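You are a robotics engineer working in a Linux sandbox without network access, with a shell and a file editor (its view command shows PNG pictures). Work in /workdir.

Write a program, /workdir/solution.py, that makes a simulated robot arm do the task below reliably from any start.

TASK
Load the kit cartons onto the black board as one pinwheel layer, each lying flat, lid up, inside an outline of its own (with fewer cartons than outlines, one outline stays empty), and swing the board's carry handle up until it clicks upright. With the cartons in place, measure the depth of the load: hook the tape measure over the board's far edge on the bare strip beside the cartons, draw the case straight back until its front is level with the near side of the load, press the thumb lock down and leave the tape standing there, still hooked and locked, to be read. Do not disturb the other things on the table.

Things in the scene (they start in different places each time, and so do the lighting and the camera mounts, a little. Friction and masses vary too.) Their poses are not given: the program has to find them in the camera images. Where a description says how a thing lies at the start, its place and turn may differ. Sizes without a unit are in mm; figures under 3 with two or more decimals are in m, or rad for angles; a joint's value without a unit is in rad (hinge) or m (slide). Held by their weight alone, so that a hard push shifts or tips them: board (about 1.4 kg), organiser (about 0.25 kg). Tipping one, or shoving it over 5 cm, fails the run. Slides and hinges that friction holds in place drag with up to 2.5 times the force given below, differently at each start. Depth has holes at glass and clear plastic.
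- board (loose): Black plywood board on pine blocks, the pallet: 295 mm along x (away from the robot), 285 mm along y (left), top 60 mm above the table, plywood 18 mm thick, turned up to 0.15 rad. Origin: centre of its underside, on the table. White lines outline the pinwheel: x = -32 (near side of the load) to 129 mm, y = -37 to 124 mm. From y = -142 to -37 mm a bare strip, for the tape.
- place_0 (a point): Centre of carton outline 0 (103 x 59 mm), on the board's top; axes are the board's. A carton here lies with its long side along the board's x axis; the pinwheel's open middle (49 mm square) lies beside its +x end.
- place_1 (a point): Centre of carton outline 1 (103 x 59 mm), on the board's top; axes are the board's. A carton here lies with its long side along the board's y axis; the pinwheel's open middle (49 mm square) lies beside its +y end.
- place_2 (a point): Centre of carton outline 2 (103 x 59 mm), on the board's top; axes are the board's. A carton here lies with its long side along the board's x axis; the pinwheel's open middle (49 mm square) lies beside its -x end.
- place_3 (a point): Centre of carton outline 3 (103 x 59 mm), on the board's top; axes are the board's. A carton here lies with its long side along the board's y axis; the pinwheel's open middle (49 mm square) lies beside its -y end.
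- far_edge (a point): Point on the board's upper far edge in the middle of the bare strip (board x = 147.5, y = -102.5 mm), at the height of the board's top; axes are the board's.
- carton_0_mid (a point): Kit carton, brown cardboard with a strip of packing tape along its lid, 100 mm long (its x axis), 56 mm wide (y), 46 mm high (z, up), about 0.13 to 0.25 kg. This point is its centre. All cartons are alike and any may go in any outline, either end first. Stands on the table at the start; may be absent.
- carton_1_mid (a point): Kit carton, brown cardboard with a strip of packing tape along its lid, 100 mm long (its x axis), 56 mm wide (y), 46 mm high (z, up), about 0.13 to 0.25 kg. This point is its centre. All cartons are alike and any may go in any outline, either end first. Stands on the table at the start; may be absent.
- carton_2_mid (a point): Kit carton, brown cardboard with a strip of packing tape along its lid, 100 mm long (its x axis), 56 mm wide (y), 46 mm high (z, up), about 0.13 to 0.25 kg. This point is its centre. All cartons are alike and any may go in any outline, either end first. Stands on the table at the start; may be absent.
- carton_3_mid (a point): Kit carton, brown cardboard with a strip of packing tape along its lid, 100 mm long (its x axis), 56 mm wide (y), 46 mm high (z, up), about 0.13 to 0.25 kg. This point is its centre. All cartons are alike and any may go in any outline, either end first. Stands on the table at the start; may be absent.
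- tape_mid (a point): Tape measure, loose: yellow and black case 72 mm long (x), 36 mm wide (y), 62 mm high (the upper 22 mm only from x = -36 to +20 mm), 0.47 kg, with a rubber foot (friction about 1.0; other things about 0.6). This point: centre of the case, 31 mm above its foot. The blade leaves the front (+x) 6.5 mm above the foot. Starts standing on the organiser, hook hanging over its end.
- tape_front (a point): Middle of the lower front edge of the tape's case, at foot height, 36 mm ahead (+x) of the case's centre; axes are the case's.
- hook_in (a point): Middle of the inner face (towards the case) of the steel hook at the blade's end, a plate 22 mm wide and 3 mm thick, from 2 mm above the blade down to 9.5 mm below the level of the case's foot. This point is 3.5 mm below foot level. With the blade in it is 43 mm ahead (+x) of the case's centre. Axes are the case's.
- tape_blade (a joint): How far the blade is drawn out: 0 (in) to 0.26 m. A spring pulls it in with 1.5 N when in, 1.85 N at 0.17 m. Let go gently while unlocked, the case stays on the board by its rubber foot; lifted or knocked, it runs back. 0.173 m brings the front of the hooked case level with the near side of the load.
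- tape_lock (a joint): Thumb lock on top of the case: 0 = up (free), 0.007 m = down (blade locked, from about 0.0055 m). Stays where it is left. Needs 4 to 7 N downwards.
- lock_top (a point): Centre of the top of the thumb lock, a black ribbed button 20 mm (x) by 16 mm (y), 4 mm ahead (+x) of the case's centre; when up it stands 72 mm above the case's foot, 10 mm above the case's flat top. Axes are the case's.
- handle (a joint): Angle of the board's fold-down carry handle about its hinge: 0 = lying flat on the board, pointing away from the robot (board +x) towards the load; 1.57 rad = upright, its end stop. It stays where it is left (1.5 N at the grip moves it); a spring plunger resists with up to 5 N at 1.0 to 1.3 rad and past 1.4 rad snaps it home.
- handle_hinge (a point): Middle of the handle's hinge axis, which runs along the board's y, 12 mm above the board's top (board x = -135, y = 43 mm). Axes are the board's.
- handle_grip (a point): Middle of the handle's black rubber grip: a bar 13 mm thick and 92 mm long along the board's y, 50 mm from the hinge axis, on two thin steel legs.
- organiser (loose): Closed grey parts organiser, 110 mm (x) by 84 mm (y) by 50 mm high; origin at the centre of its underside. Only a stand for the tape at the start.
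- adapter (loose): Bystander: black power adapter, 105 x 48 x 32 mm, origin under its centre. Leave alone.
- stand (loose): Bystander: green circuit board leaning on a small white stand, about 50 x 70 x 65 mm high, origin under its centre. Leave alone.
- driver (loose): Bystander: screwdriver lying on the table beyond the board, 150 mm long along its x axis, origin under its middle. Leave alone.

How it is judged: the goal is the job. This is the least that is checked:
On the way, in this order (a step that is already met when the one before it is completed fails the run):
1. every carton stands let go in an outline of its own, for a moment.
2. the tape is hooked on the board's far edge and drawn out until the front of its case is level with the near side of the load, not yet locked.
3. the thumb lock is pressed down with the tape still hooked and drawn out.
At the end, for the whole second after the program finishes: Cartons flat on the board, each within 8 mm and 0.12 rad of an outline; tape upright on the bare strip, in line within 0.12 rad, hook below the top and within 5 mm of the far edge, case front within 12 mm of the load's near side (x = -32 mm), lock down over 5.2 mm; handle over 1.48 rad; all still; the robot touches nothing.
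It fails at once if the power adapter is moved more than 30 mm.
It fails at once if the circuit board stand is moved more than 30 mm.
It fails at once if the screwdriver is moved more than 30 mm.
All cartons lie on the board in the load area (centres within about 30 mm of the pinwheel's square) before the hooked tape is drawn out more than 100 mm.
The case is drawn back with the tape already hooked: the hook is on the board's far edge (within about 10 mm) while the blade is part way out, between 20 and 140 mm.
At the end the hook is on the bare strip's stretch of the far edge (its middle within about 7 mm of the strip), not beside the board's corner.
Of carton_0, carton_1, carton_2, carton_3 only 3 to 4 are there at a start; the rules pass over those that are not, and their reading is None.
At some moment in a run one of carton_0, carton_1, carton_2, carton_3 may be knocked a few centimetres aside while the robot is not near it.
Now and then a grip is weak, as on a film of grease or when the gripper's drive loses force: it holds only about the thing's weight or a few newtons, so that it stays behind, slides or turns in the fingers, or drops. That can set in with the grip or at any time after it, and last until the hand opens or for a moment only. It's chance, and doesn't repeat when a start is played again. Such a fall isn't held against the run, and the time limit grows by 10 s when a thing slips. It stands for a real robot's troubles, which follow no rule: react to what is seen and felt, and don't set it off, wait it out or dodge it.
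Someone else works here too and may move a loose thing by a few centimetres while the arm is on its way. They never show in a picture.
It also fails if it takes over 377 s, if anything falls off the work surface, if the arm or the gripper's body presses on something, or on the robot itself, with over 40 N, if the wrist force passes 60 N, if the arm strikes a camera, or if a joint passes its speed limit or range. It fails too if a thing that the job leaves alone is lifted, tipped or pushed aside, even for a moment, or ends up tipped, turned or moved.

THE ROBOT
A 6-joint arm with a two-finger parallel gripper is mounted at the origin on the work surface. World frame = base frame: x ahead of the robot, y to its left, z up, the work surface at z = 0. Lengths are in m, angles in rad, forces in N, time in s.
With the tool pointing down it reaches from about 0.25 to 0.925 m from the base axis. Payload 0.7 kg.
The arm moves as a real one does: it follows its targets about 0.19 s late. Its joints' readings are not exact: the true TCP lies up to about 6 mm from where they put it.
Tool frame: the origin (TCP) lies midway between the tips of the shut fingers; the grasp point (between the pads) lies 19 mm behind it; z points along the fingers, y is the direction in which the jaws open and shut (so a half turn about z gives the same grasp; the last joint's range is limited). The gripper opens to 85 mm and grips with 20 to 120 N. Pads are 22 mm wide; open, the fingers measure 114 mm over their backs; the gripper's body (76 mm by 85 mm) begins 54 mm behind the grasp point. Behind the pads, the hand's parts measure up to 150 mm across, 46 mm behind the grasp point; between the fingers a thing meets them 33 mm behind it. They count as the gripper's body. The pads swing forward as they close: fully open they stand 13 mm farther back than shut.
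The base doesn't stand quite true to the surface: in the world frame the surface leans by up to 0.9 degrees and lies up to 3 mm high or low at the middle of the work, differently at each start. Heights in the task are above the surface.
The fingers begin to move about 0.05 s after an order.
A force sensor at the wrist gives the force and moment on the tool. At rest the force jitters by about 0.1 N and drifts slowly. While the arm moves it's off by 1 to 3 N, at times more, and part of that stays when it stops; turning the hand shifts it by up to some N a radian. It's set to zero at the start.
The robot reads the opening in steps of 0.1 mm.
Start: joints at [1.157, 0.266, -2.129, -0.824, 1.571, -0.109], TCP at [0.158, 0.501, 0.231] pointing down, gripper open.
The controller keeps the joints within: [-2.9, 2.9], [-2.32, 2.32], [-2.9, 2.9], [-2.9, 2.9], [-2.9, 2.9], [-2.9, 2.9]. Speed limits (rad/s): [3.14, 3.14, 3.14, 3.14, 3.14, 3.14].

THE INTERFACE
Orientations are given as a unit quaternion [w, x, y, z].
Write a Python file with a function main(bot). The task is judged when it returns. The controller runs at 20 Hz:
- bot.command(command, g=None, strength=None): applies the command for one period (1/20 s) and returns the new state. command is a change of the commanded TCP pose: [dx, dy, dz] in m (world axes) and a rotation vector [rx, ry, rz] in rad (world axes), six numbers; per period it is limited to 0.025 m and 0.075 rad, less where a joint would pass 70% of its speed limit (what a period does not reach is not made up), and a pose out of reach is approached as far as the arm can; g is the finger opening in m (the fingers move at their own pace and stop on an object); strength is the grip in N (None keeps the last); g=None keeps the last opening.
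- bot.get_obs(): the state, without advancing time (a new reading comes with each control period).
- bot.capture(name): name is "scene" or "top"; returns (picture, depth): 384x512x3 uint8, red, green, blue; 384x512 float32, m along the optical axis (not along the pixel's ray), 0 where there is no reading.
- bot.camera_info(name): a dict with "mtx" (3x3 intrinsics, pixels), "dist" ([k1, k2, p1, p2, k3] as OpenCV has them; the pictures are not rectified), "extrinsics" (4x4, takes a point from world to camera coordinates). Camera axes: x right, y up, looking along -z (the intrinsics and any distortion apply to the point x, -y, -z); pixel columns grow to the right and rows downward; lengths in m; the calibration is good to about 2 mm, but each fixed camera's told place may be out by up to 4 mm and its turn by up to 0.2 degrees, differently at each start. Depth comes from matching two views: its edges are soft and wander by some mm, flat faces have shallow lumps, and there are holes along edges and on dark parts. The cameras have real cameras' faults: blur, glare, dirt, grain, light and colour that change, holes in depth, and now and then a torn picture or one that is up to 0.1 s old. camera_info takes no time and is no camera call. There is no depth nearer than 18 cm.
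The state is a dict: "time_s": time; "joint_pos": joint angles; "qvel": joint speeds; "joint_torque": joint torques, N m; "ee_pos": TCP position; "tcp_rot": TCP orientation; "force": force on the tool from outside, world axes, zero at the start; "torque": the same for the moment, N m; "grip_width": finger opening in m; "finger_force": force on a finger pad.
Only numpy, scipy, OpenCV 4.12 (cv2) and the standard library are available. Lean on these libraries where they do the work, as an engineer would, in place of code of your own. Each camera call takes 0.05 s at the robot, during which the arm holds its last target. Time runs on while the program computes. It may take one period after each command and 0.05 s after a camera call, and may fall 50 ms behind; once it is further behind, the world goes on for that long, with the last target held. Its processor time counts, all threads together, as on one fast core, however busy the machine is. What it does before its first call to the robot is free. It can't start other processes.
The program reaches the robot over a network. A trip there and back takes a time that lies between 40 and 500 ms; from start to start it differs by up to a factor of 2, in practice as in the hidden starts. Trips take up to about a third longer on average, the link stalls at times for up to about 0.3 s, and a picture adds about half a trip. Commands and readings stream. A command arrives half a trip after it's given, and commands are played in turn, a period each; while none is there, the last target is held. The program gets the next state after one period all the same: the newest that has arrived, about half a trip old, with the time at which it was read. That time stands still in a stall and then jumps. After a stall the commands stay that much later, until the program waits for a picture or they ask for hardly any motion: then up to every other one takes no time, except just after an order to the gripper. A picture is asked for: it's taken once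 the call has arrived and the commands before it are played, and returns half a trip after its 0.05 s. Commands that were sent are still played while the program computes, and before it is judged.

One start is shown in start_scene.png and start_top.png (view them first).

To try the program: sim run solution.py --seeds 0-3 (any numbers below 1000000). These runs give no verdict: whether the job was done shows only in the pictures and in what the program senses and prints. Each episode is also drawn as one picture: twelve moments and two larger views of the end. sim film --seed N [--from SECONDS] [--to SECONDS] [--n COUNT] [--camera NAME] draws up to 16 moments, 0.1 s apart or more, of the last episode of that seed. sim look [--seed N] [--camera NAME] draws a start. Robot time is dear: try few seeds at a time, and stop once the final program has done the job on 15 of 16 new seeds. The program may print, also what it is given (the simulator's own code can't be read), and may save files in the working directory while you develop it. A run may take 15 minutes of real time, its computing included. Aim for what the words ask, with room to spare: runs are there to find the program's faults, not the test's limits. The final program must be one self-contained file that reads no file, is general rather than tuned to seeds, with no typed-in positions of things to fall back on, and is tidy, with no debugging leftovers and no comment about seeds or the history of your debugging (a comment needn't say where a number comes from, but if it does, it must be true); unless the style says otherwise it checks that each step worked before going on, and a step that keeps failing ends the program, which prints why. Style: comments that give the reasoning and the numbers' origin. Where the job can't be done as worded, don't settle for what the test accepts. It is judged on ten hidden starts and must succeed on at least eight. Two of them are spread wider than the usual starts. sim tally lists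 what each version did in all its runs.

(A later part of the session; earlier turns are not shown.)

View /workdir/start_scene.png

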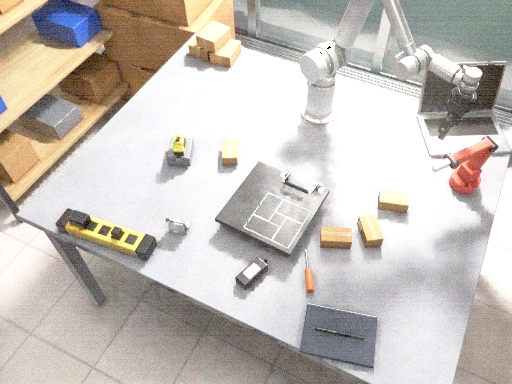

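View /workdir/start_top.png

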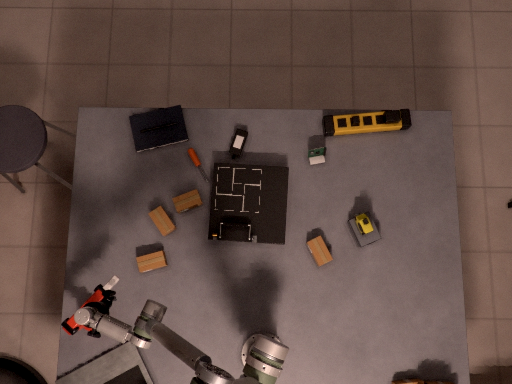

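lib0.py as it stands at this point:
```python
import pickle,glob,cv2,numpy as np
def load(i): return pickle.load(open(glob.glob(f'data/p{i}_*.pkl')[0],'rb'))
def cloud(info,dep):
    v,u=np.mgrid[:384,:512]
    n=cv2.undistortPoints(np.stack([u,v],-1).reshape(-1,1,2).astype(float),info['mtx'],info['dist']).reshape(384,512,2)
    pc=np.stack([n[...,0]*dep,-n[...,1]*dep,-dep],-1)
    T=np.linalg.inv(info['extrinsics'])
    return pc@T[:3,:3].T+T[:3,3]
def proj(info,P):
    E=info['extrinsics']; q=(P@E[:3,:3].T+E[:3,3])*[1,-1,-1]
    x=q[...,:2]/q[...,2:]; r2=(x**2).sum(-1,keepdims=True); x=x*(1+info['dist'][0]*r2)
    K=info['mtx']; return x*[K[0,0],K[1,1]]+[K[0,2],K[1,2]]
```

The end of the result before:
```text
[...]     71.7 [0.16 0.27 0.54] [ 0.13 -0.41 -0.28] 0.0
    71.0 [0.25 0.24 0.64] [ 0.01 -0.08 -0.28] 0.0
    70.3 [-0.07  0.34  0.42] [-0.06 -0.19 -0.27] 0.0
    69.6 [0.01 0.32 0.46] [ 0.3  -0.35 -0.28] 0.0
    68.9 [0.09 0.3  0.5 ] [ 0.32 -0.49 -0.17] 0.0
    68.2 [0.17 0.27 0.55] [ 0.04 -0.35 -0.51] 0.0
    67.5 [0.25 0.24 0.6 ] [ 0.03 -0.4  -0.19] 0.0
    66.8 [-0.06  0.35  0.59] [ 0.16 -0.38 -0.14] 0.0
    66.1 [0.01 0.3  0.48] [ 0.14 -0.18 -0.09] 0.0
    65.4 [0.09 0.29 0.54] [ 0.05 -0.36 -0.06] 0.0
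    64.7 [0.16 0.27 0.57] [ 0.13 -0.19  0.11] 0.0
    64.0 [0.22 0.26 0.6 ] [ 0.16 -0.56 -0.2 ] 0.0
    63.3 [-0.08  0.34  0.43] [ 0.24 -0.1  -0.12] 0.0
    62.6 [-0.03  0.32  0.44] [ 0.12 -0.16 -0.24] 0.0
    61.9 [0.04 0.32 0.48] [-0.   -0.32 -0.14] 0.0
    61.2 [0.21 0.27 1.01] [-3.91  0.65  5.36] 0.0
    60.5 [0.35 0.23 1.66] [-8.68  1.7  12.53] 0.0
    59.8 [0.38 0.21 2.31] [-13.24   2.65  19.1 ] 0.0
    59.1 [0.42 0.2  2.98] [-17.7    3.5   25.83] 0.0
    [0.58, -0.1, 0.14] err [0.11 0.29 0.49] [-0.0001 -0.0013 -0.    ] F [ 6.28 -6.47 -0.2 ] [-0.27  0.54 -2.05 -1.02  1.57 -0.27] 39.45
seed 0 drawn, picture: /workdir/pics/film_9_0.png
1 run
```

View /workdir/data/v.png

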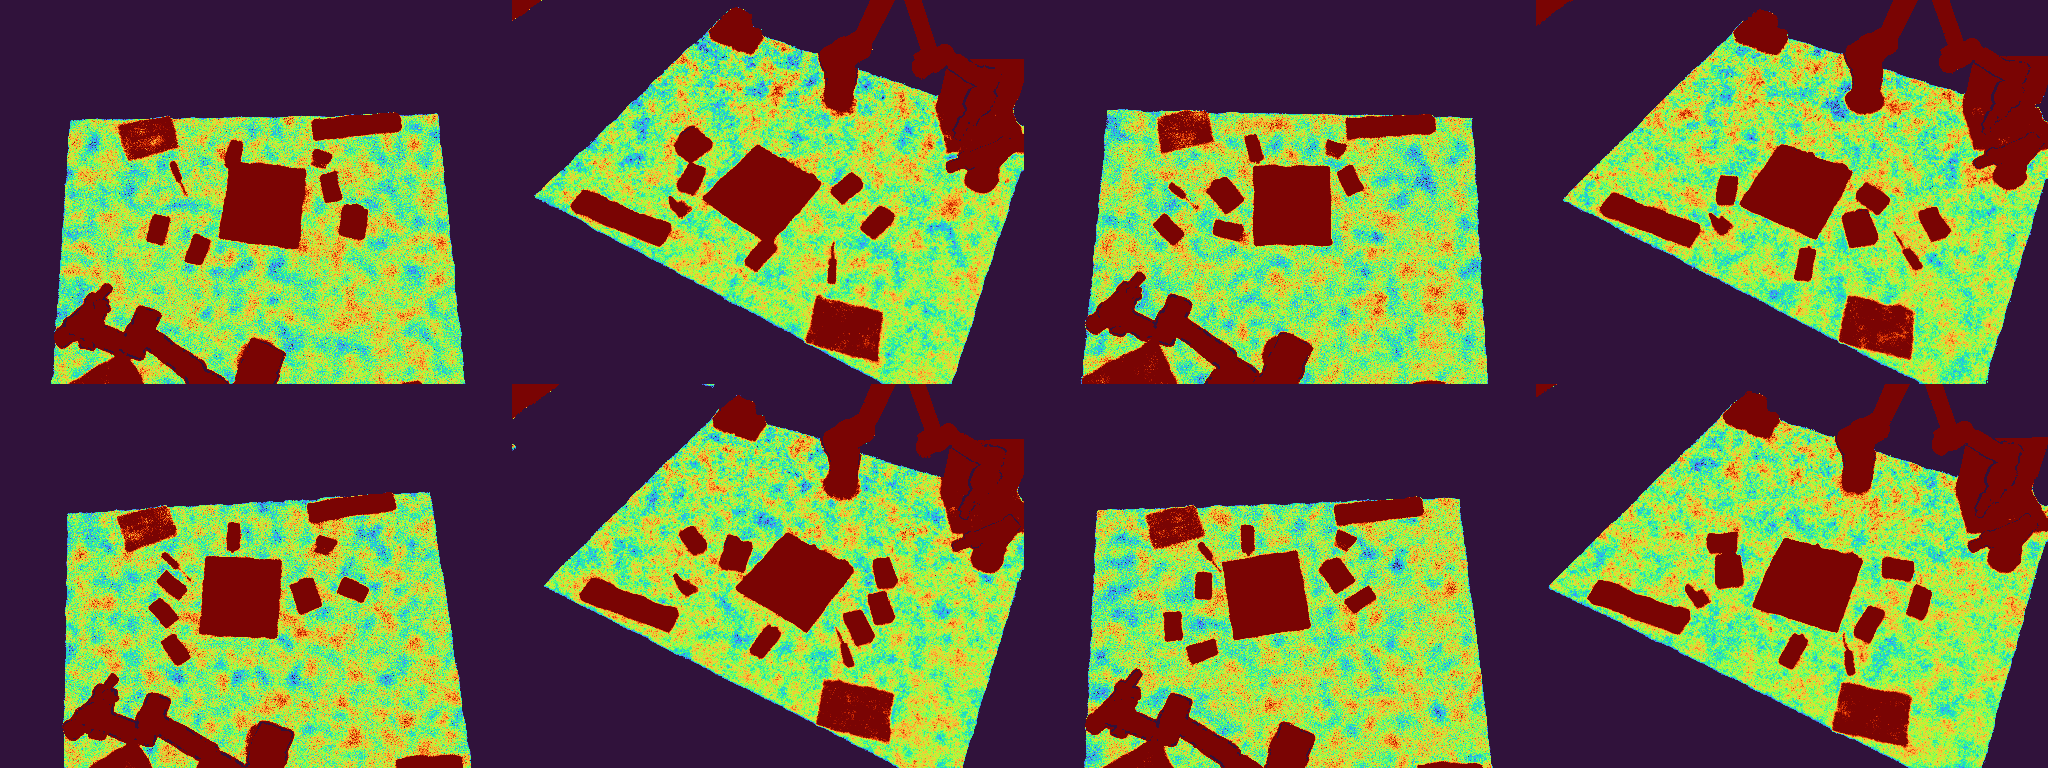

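```bash
cd /workdir; cat > v5.py <<'E'
from lib0 import *
log,pics=pickle.load(open('data/q.pkl','rb'))
ims=[np.vstack([cv2.resize(p[0][0][110:330,140:400,::-1],None,fx=2,fy=2),cv2.resize(p[1][0][60:280,140:400,::-1],None,fx=2,fy=2)]) for p in pics]
cv2.imwrite('data/v.png',np.vstack([np.hstack(ims[:4]),np.hstack(ims[3:7])]))
for i in range(0,70,2): print(i,log[i][1]['time_s'],log[i][0].round(4),log[i][1]['ee_pos'].round(4),log[i][1]['force'].round(1),abs(log[i][1]['qvel']).max().round(3))
E
python3 v5.py
```

View /workdir/data/v.png

View /workdir/pics/film_9_0.png

```text
0 0.0 [0.1576 0.4999 0.2308] [0.1574 0.5005 0.2308] [0. 0. 0.] 0.004
2 0.0833 [0.1586 0.4955 0.2306] [0.1574 0.5005 0.2308] [-0.1 -0.1  0.1] 0.006
4 0.175 [0.1606 0.4872 0.2303] [0.1574 0.5005 0.2308] [0.  0.1 0. ] 0.003
6 0.275 [0.1633 0.4753 0.2299] [0.1574 0.5004 0.231 ] [0.3 0.1 0.2] 0.026
8 0.375 [0.1668 0.4604 0.2294] [0.1575 0.4971 0.2309] [-0.8  1.2  0.9] 0.138
10 0.4833 [0.1709 0.443  0.2288] [0.1595 0.4887 0.2306] [ 0.3  0.4 -0. ] 0.225
12 0.575 [0.1754 0.4234 0.2281] [0.1622 0.4785 0.2304] [-0.9  1.4 -1.2] 0.289
14 0.6833 [0.1804 0.4023 0.2274] [0.1662 0.4633 0.23  ] [-1.2  0.9  0. ] 0.348
16 0.7833 [0.1856 0.3799 0.2266] [0.1703 0.4468 0.2295] [-0.7  0.4  0.3] 0.385
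18 0.8833 [0.191  0.3569 0.2258] [0.1748 0.4281 0.229 ] [-0.1 -0.7 -0.7] 0.418
20 0.9833 [0.1964 0.3336 0.225 ] [0.1797 0.4076 0.2283] [ 0.3 -0.8 -1.2] 0.434
22 1.0833 [0.2018 0.3106 0.2242] [0.1849 0.3858 0.2276] [1.2 1.  0.4] 0.438
24 1.175 [0.207  0.2882 0.2234] [0.1899 0.365  0.2269] [ 1.9 -1.1  0. ] 0.434
26 1.2833 [0.212  0.2671 0.2227] [0.1957 0.3401 0.2261] [ 0.7 -0.4  0.3] 0.476
28 1.375 [0.2166 0.2475 0.222 ] [0.2007 0.3191 0.2254] [ 2.1  0.7 -1.4] 0.508
30 1.4833 [0.2206 0.2301 0.2214] [0.2063 0.2949 0.2246] [ 3.1 -0.6  0.4] 0.533
32 1.575 [0.2241 0.2152 0.2209] [0.2109 0.2754 0.2239] [ 2.2 -0.8 -0.2] 0.541
34 1.6833 [0.2269 0.2033 0.2205] [0.2161 0.2541 0.2235] [ 2.8 -1.6 -0.3] 0.528
36 1.7833 [0.2288 0.195  0.2202] [0.2207 0.2367 0.2233] [ 1.9 -1.  -0.2] 0.494
38 1.8833 [0.2299 0.1906 0.22  ] [0.2242 0.2213 0.2228] [ 4.  -2.  -0.5] 0.434
40 1.975 [0.23 0.19 0.22] [0.2268 0.2097 0.2224] [ 3.8 -2.4 -0.1] 0.36
42 2.075 [0.23 0.19 0.22] [0.2288 0.2002 0.222 ] [ 3.6 -2.2 -0.3] 0.25
44 2.1833 [0.23 0.19 0.22] [0.2299 0.1941 0.2214] [ 3.4 -1.8 -0.4] 0.117
46 2.2833 [0.23 0.19 0.22] [0.2302 0.1917 0.221 ] [ 3.7 -1.5  0.1] 0.042
48 2.3833 [0.23 0.19 0.22] [0.2302 0.1909 0.2207] [ 3.5 -1.9 -0.5] 0.013
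50 2.4833 [0.23 0.19 0.22] [0.2301 0.1906 0.2206] [ 3.6 -1.8 -0.3] 0.007
52 2.5833 [0.23 0.19 0.22] [0.2301 0.1905 0.2205] [ 3.8 -1.8 -0.3] 0.004
54 2.6833 [0.23 0.19 0.22] [0.2301 0.1904 0.2205] [ 3.8 -1.8 -0.4] 0.004
56 2.775 [0.23 0.19 0.22] [0.2301 0.1904 0.2205] [ 3.8 -1.9 -0.5] 0.003
58 2.875 [0.23 0.19 0.22] [0.2301 0.1903 0.2205] [ 3.8 -1.9 -0.4] 0.004
60 2.9833 [0.23 0.19 0.22] [0.2301 0.1903 0.2205] [ 3.9 -1.8 -0.3] 0.004
62 3.0833 [0.23 0.19 0.22] [0.2301 0.1903 0.2205] [ 3.9 -1.8 -0.4] 0.004
64 3.1833 [0.23 0.19 0.22] [0.2301 0.1903 0.2205] [ 3.9 -1.9 -0.4] 0.001
66 3.8083 [0.23   0.1882 0.22  ] [0.2301 0.1903 0.2205] [ 3.8 -1.9 -0.5] 0.005
68 3.9083 [0.23   0.1831 0.22  ] [0.2301 0.1903 0.2205] [ 3.9 -1.7 -0.4] 0.003
```

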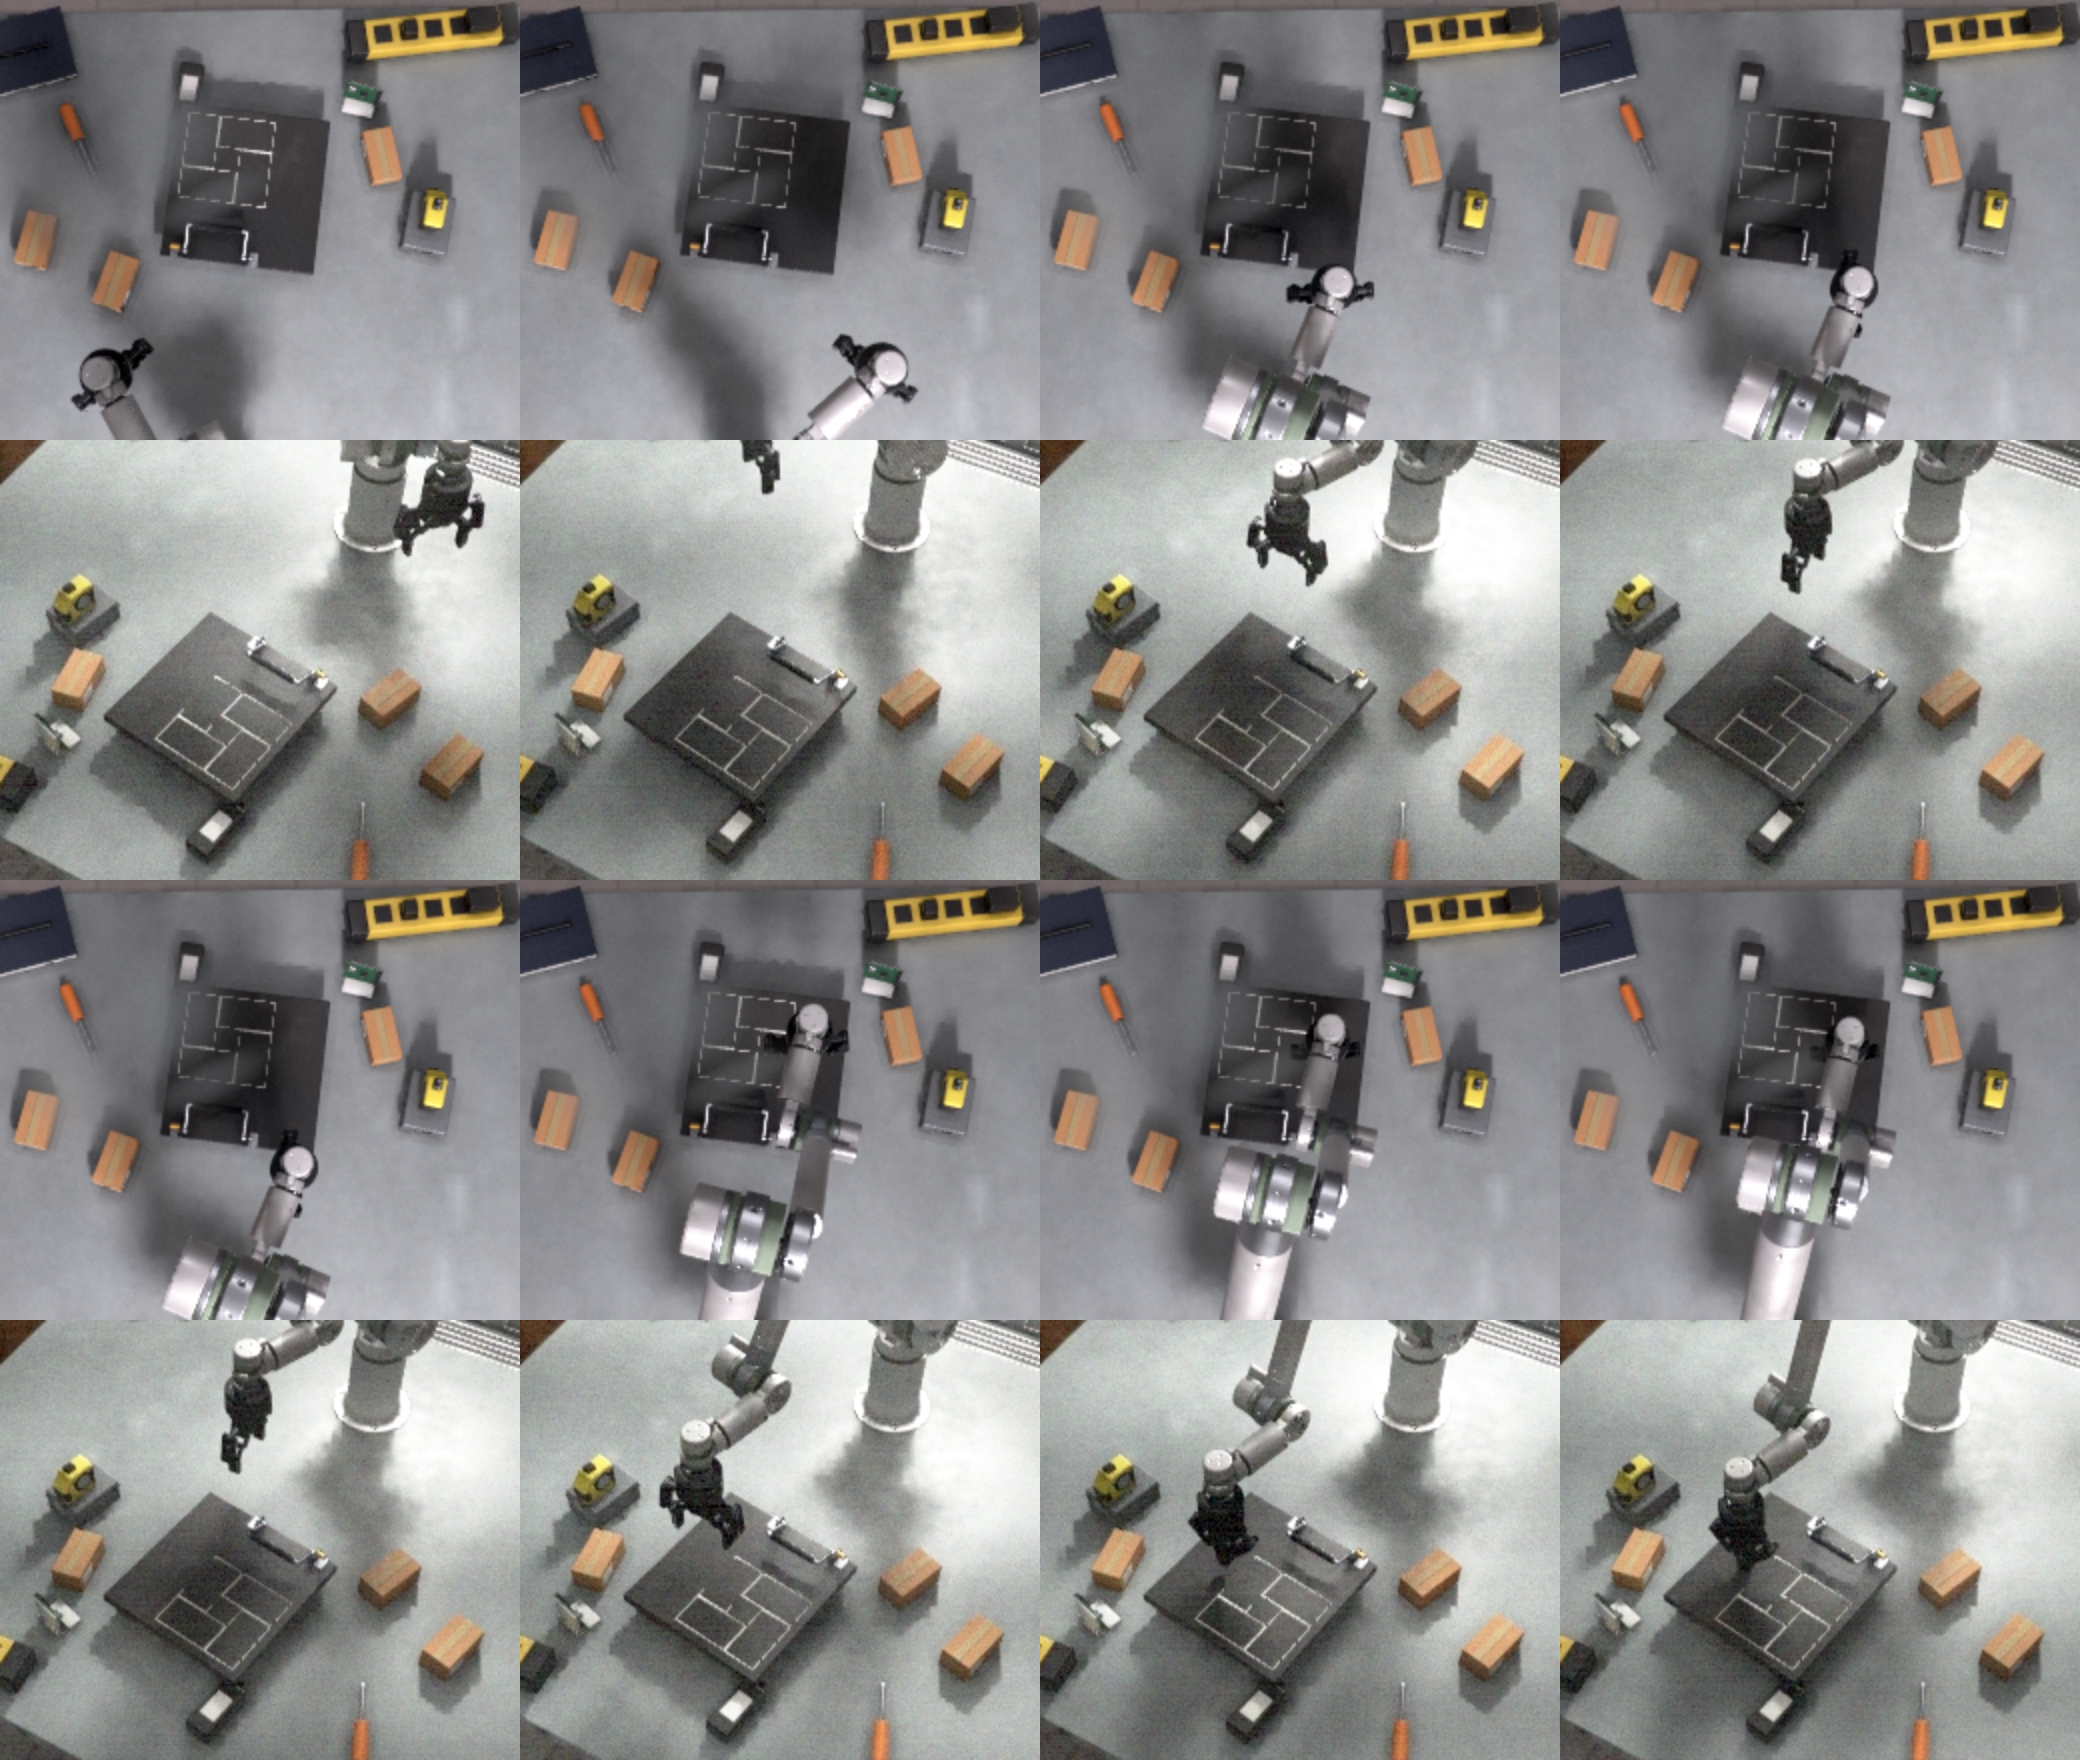

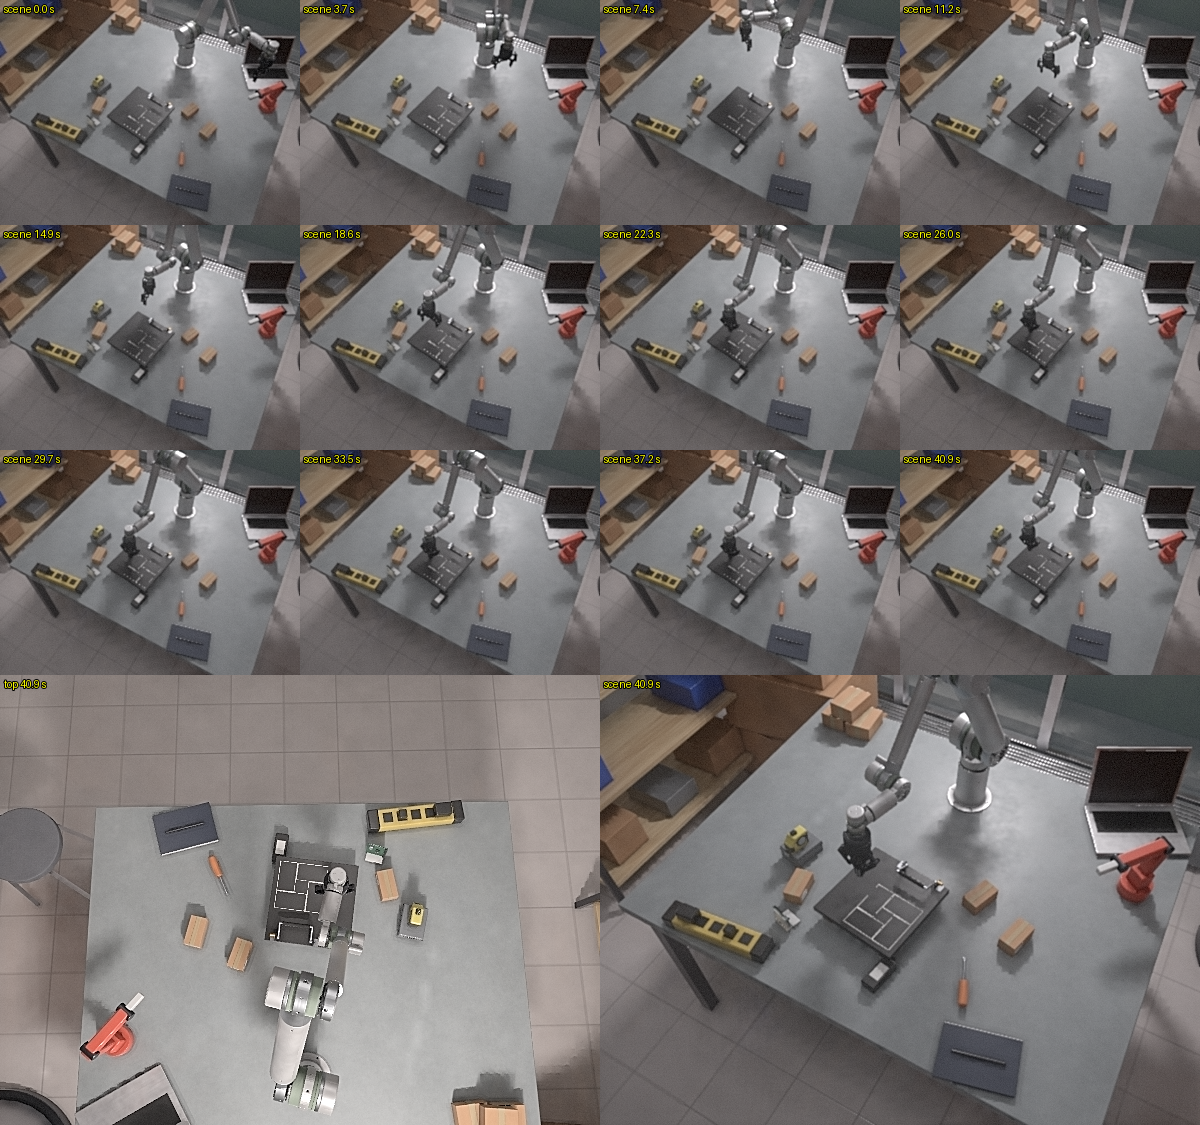

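```bash
cd /workdir; cat > v6.py <<'E'
from lib0 import *
import warnings; warnings.simplefilter('ignore')
rows=[]
for i in range(8):
  d=load(i); c='top'
  D=np.array([x[1] for x in d[c][:3]]); D=np.nanmean(np.where(D>0,D,np.nan),0)
  P=cloud(d['info'][c],D); m=(abs(P[...,2])<.015)&(P[...,0]>.2)&(P[...,0]<.85)&(abs(P[...,1])<.6)
  im=np.median([x[0] for x in d[c][:3]],0).astype(np.float32)
  wb=np.median(im[m],0); print(wb); im=im/wb
  s=cv2.GaussianBlur(im,(0,0),.6); R,G,B=s.transpose(2,0,1); T=s.sum(2)+.15
  f=[(R-G)/T*4,(R-B)/T*2,(G-B)/T*3]
  cr=lambda a:a[120:290,110:400]
  rows.append(np.hstack([cr(np.clip(im[...,::-1]*130,0,255).astype(np.uint8))]+[cr(cv2.applyColorMap(np.clip(x*255,0,255).astype(np.uint8),cv2.COLORMAP_TURBO)) for x in f]))
cv2.imwrite('data/v.png',cv2.resize(np.vstack(rows),None,fx=1.6,fy=1.6))
E
python3 v6.py
```

View /workdir/data/v.png

```text
[140. 141. 145.]
[152. 147. 159.]
[127. 120. 115.]
[129. 127. 136.]
[136. 134. 131.]
[164. 168. 192.]
[140. 128. 129.]
[154. 145. 146.]
```

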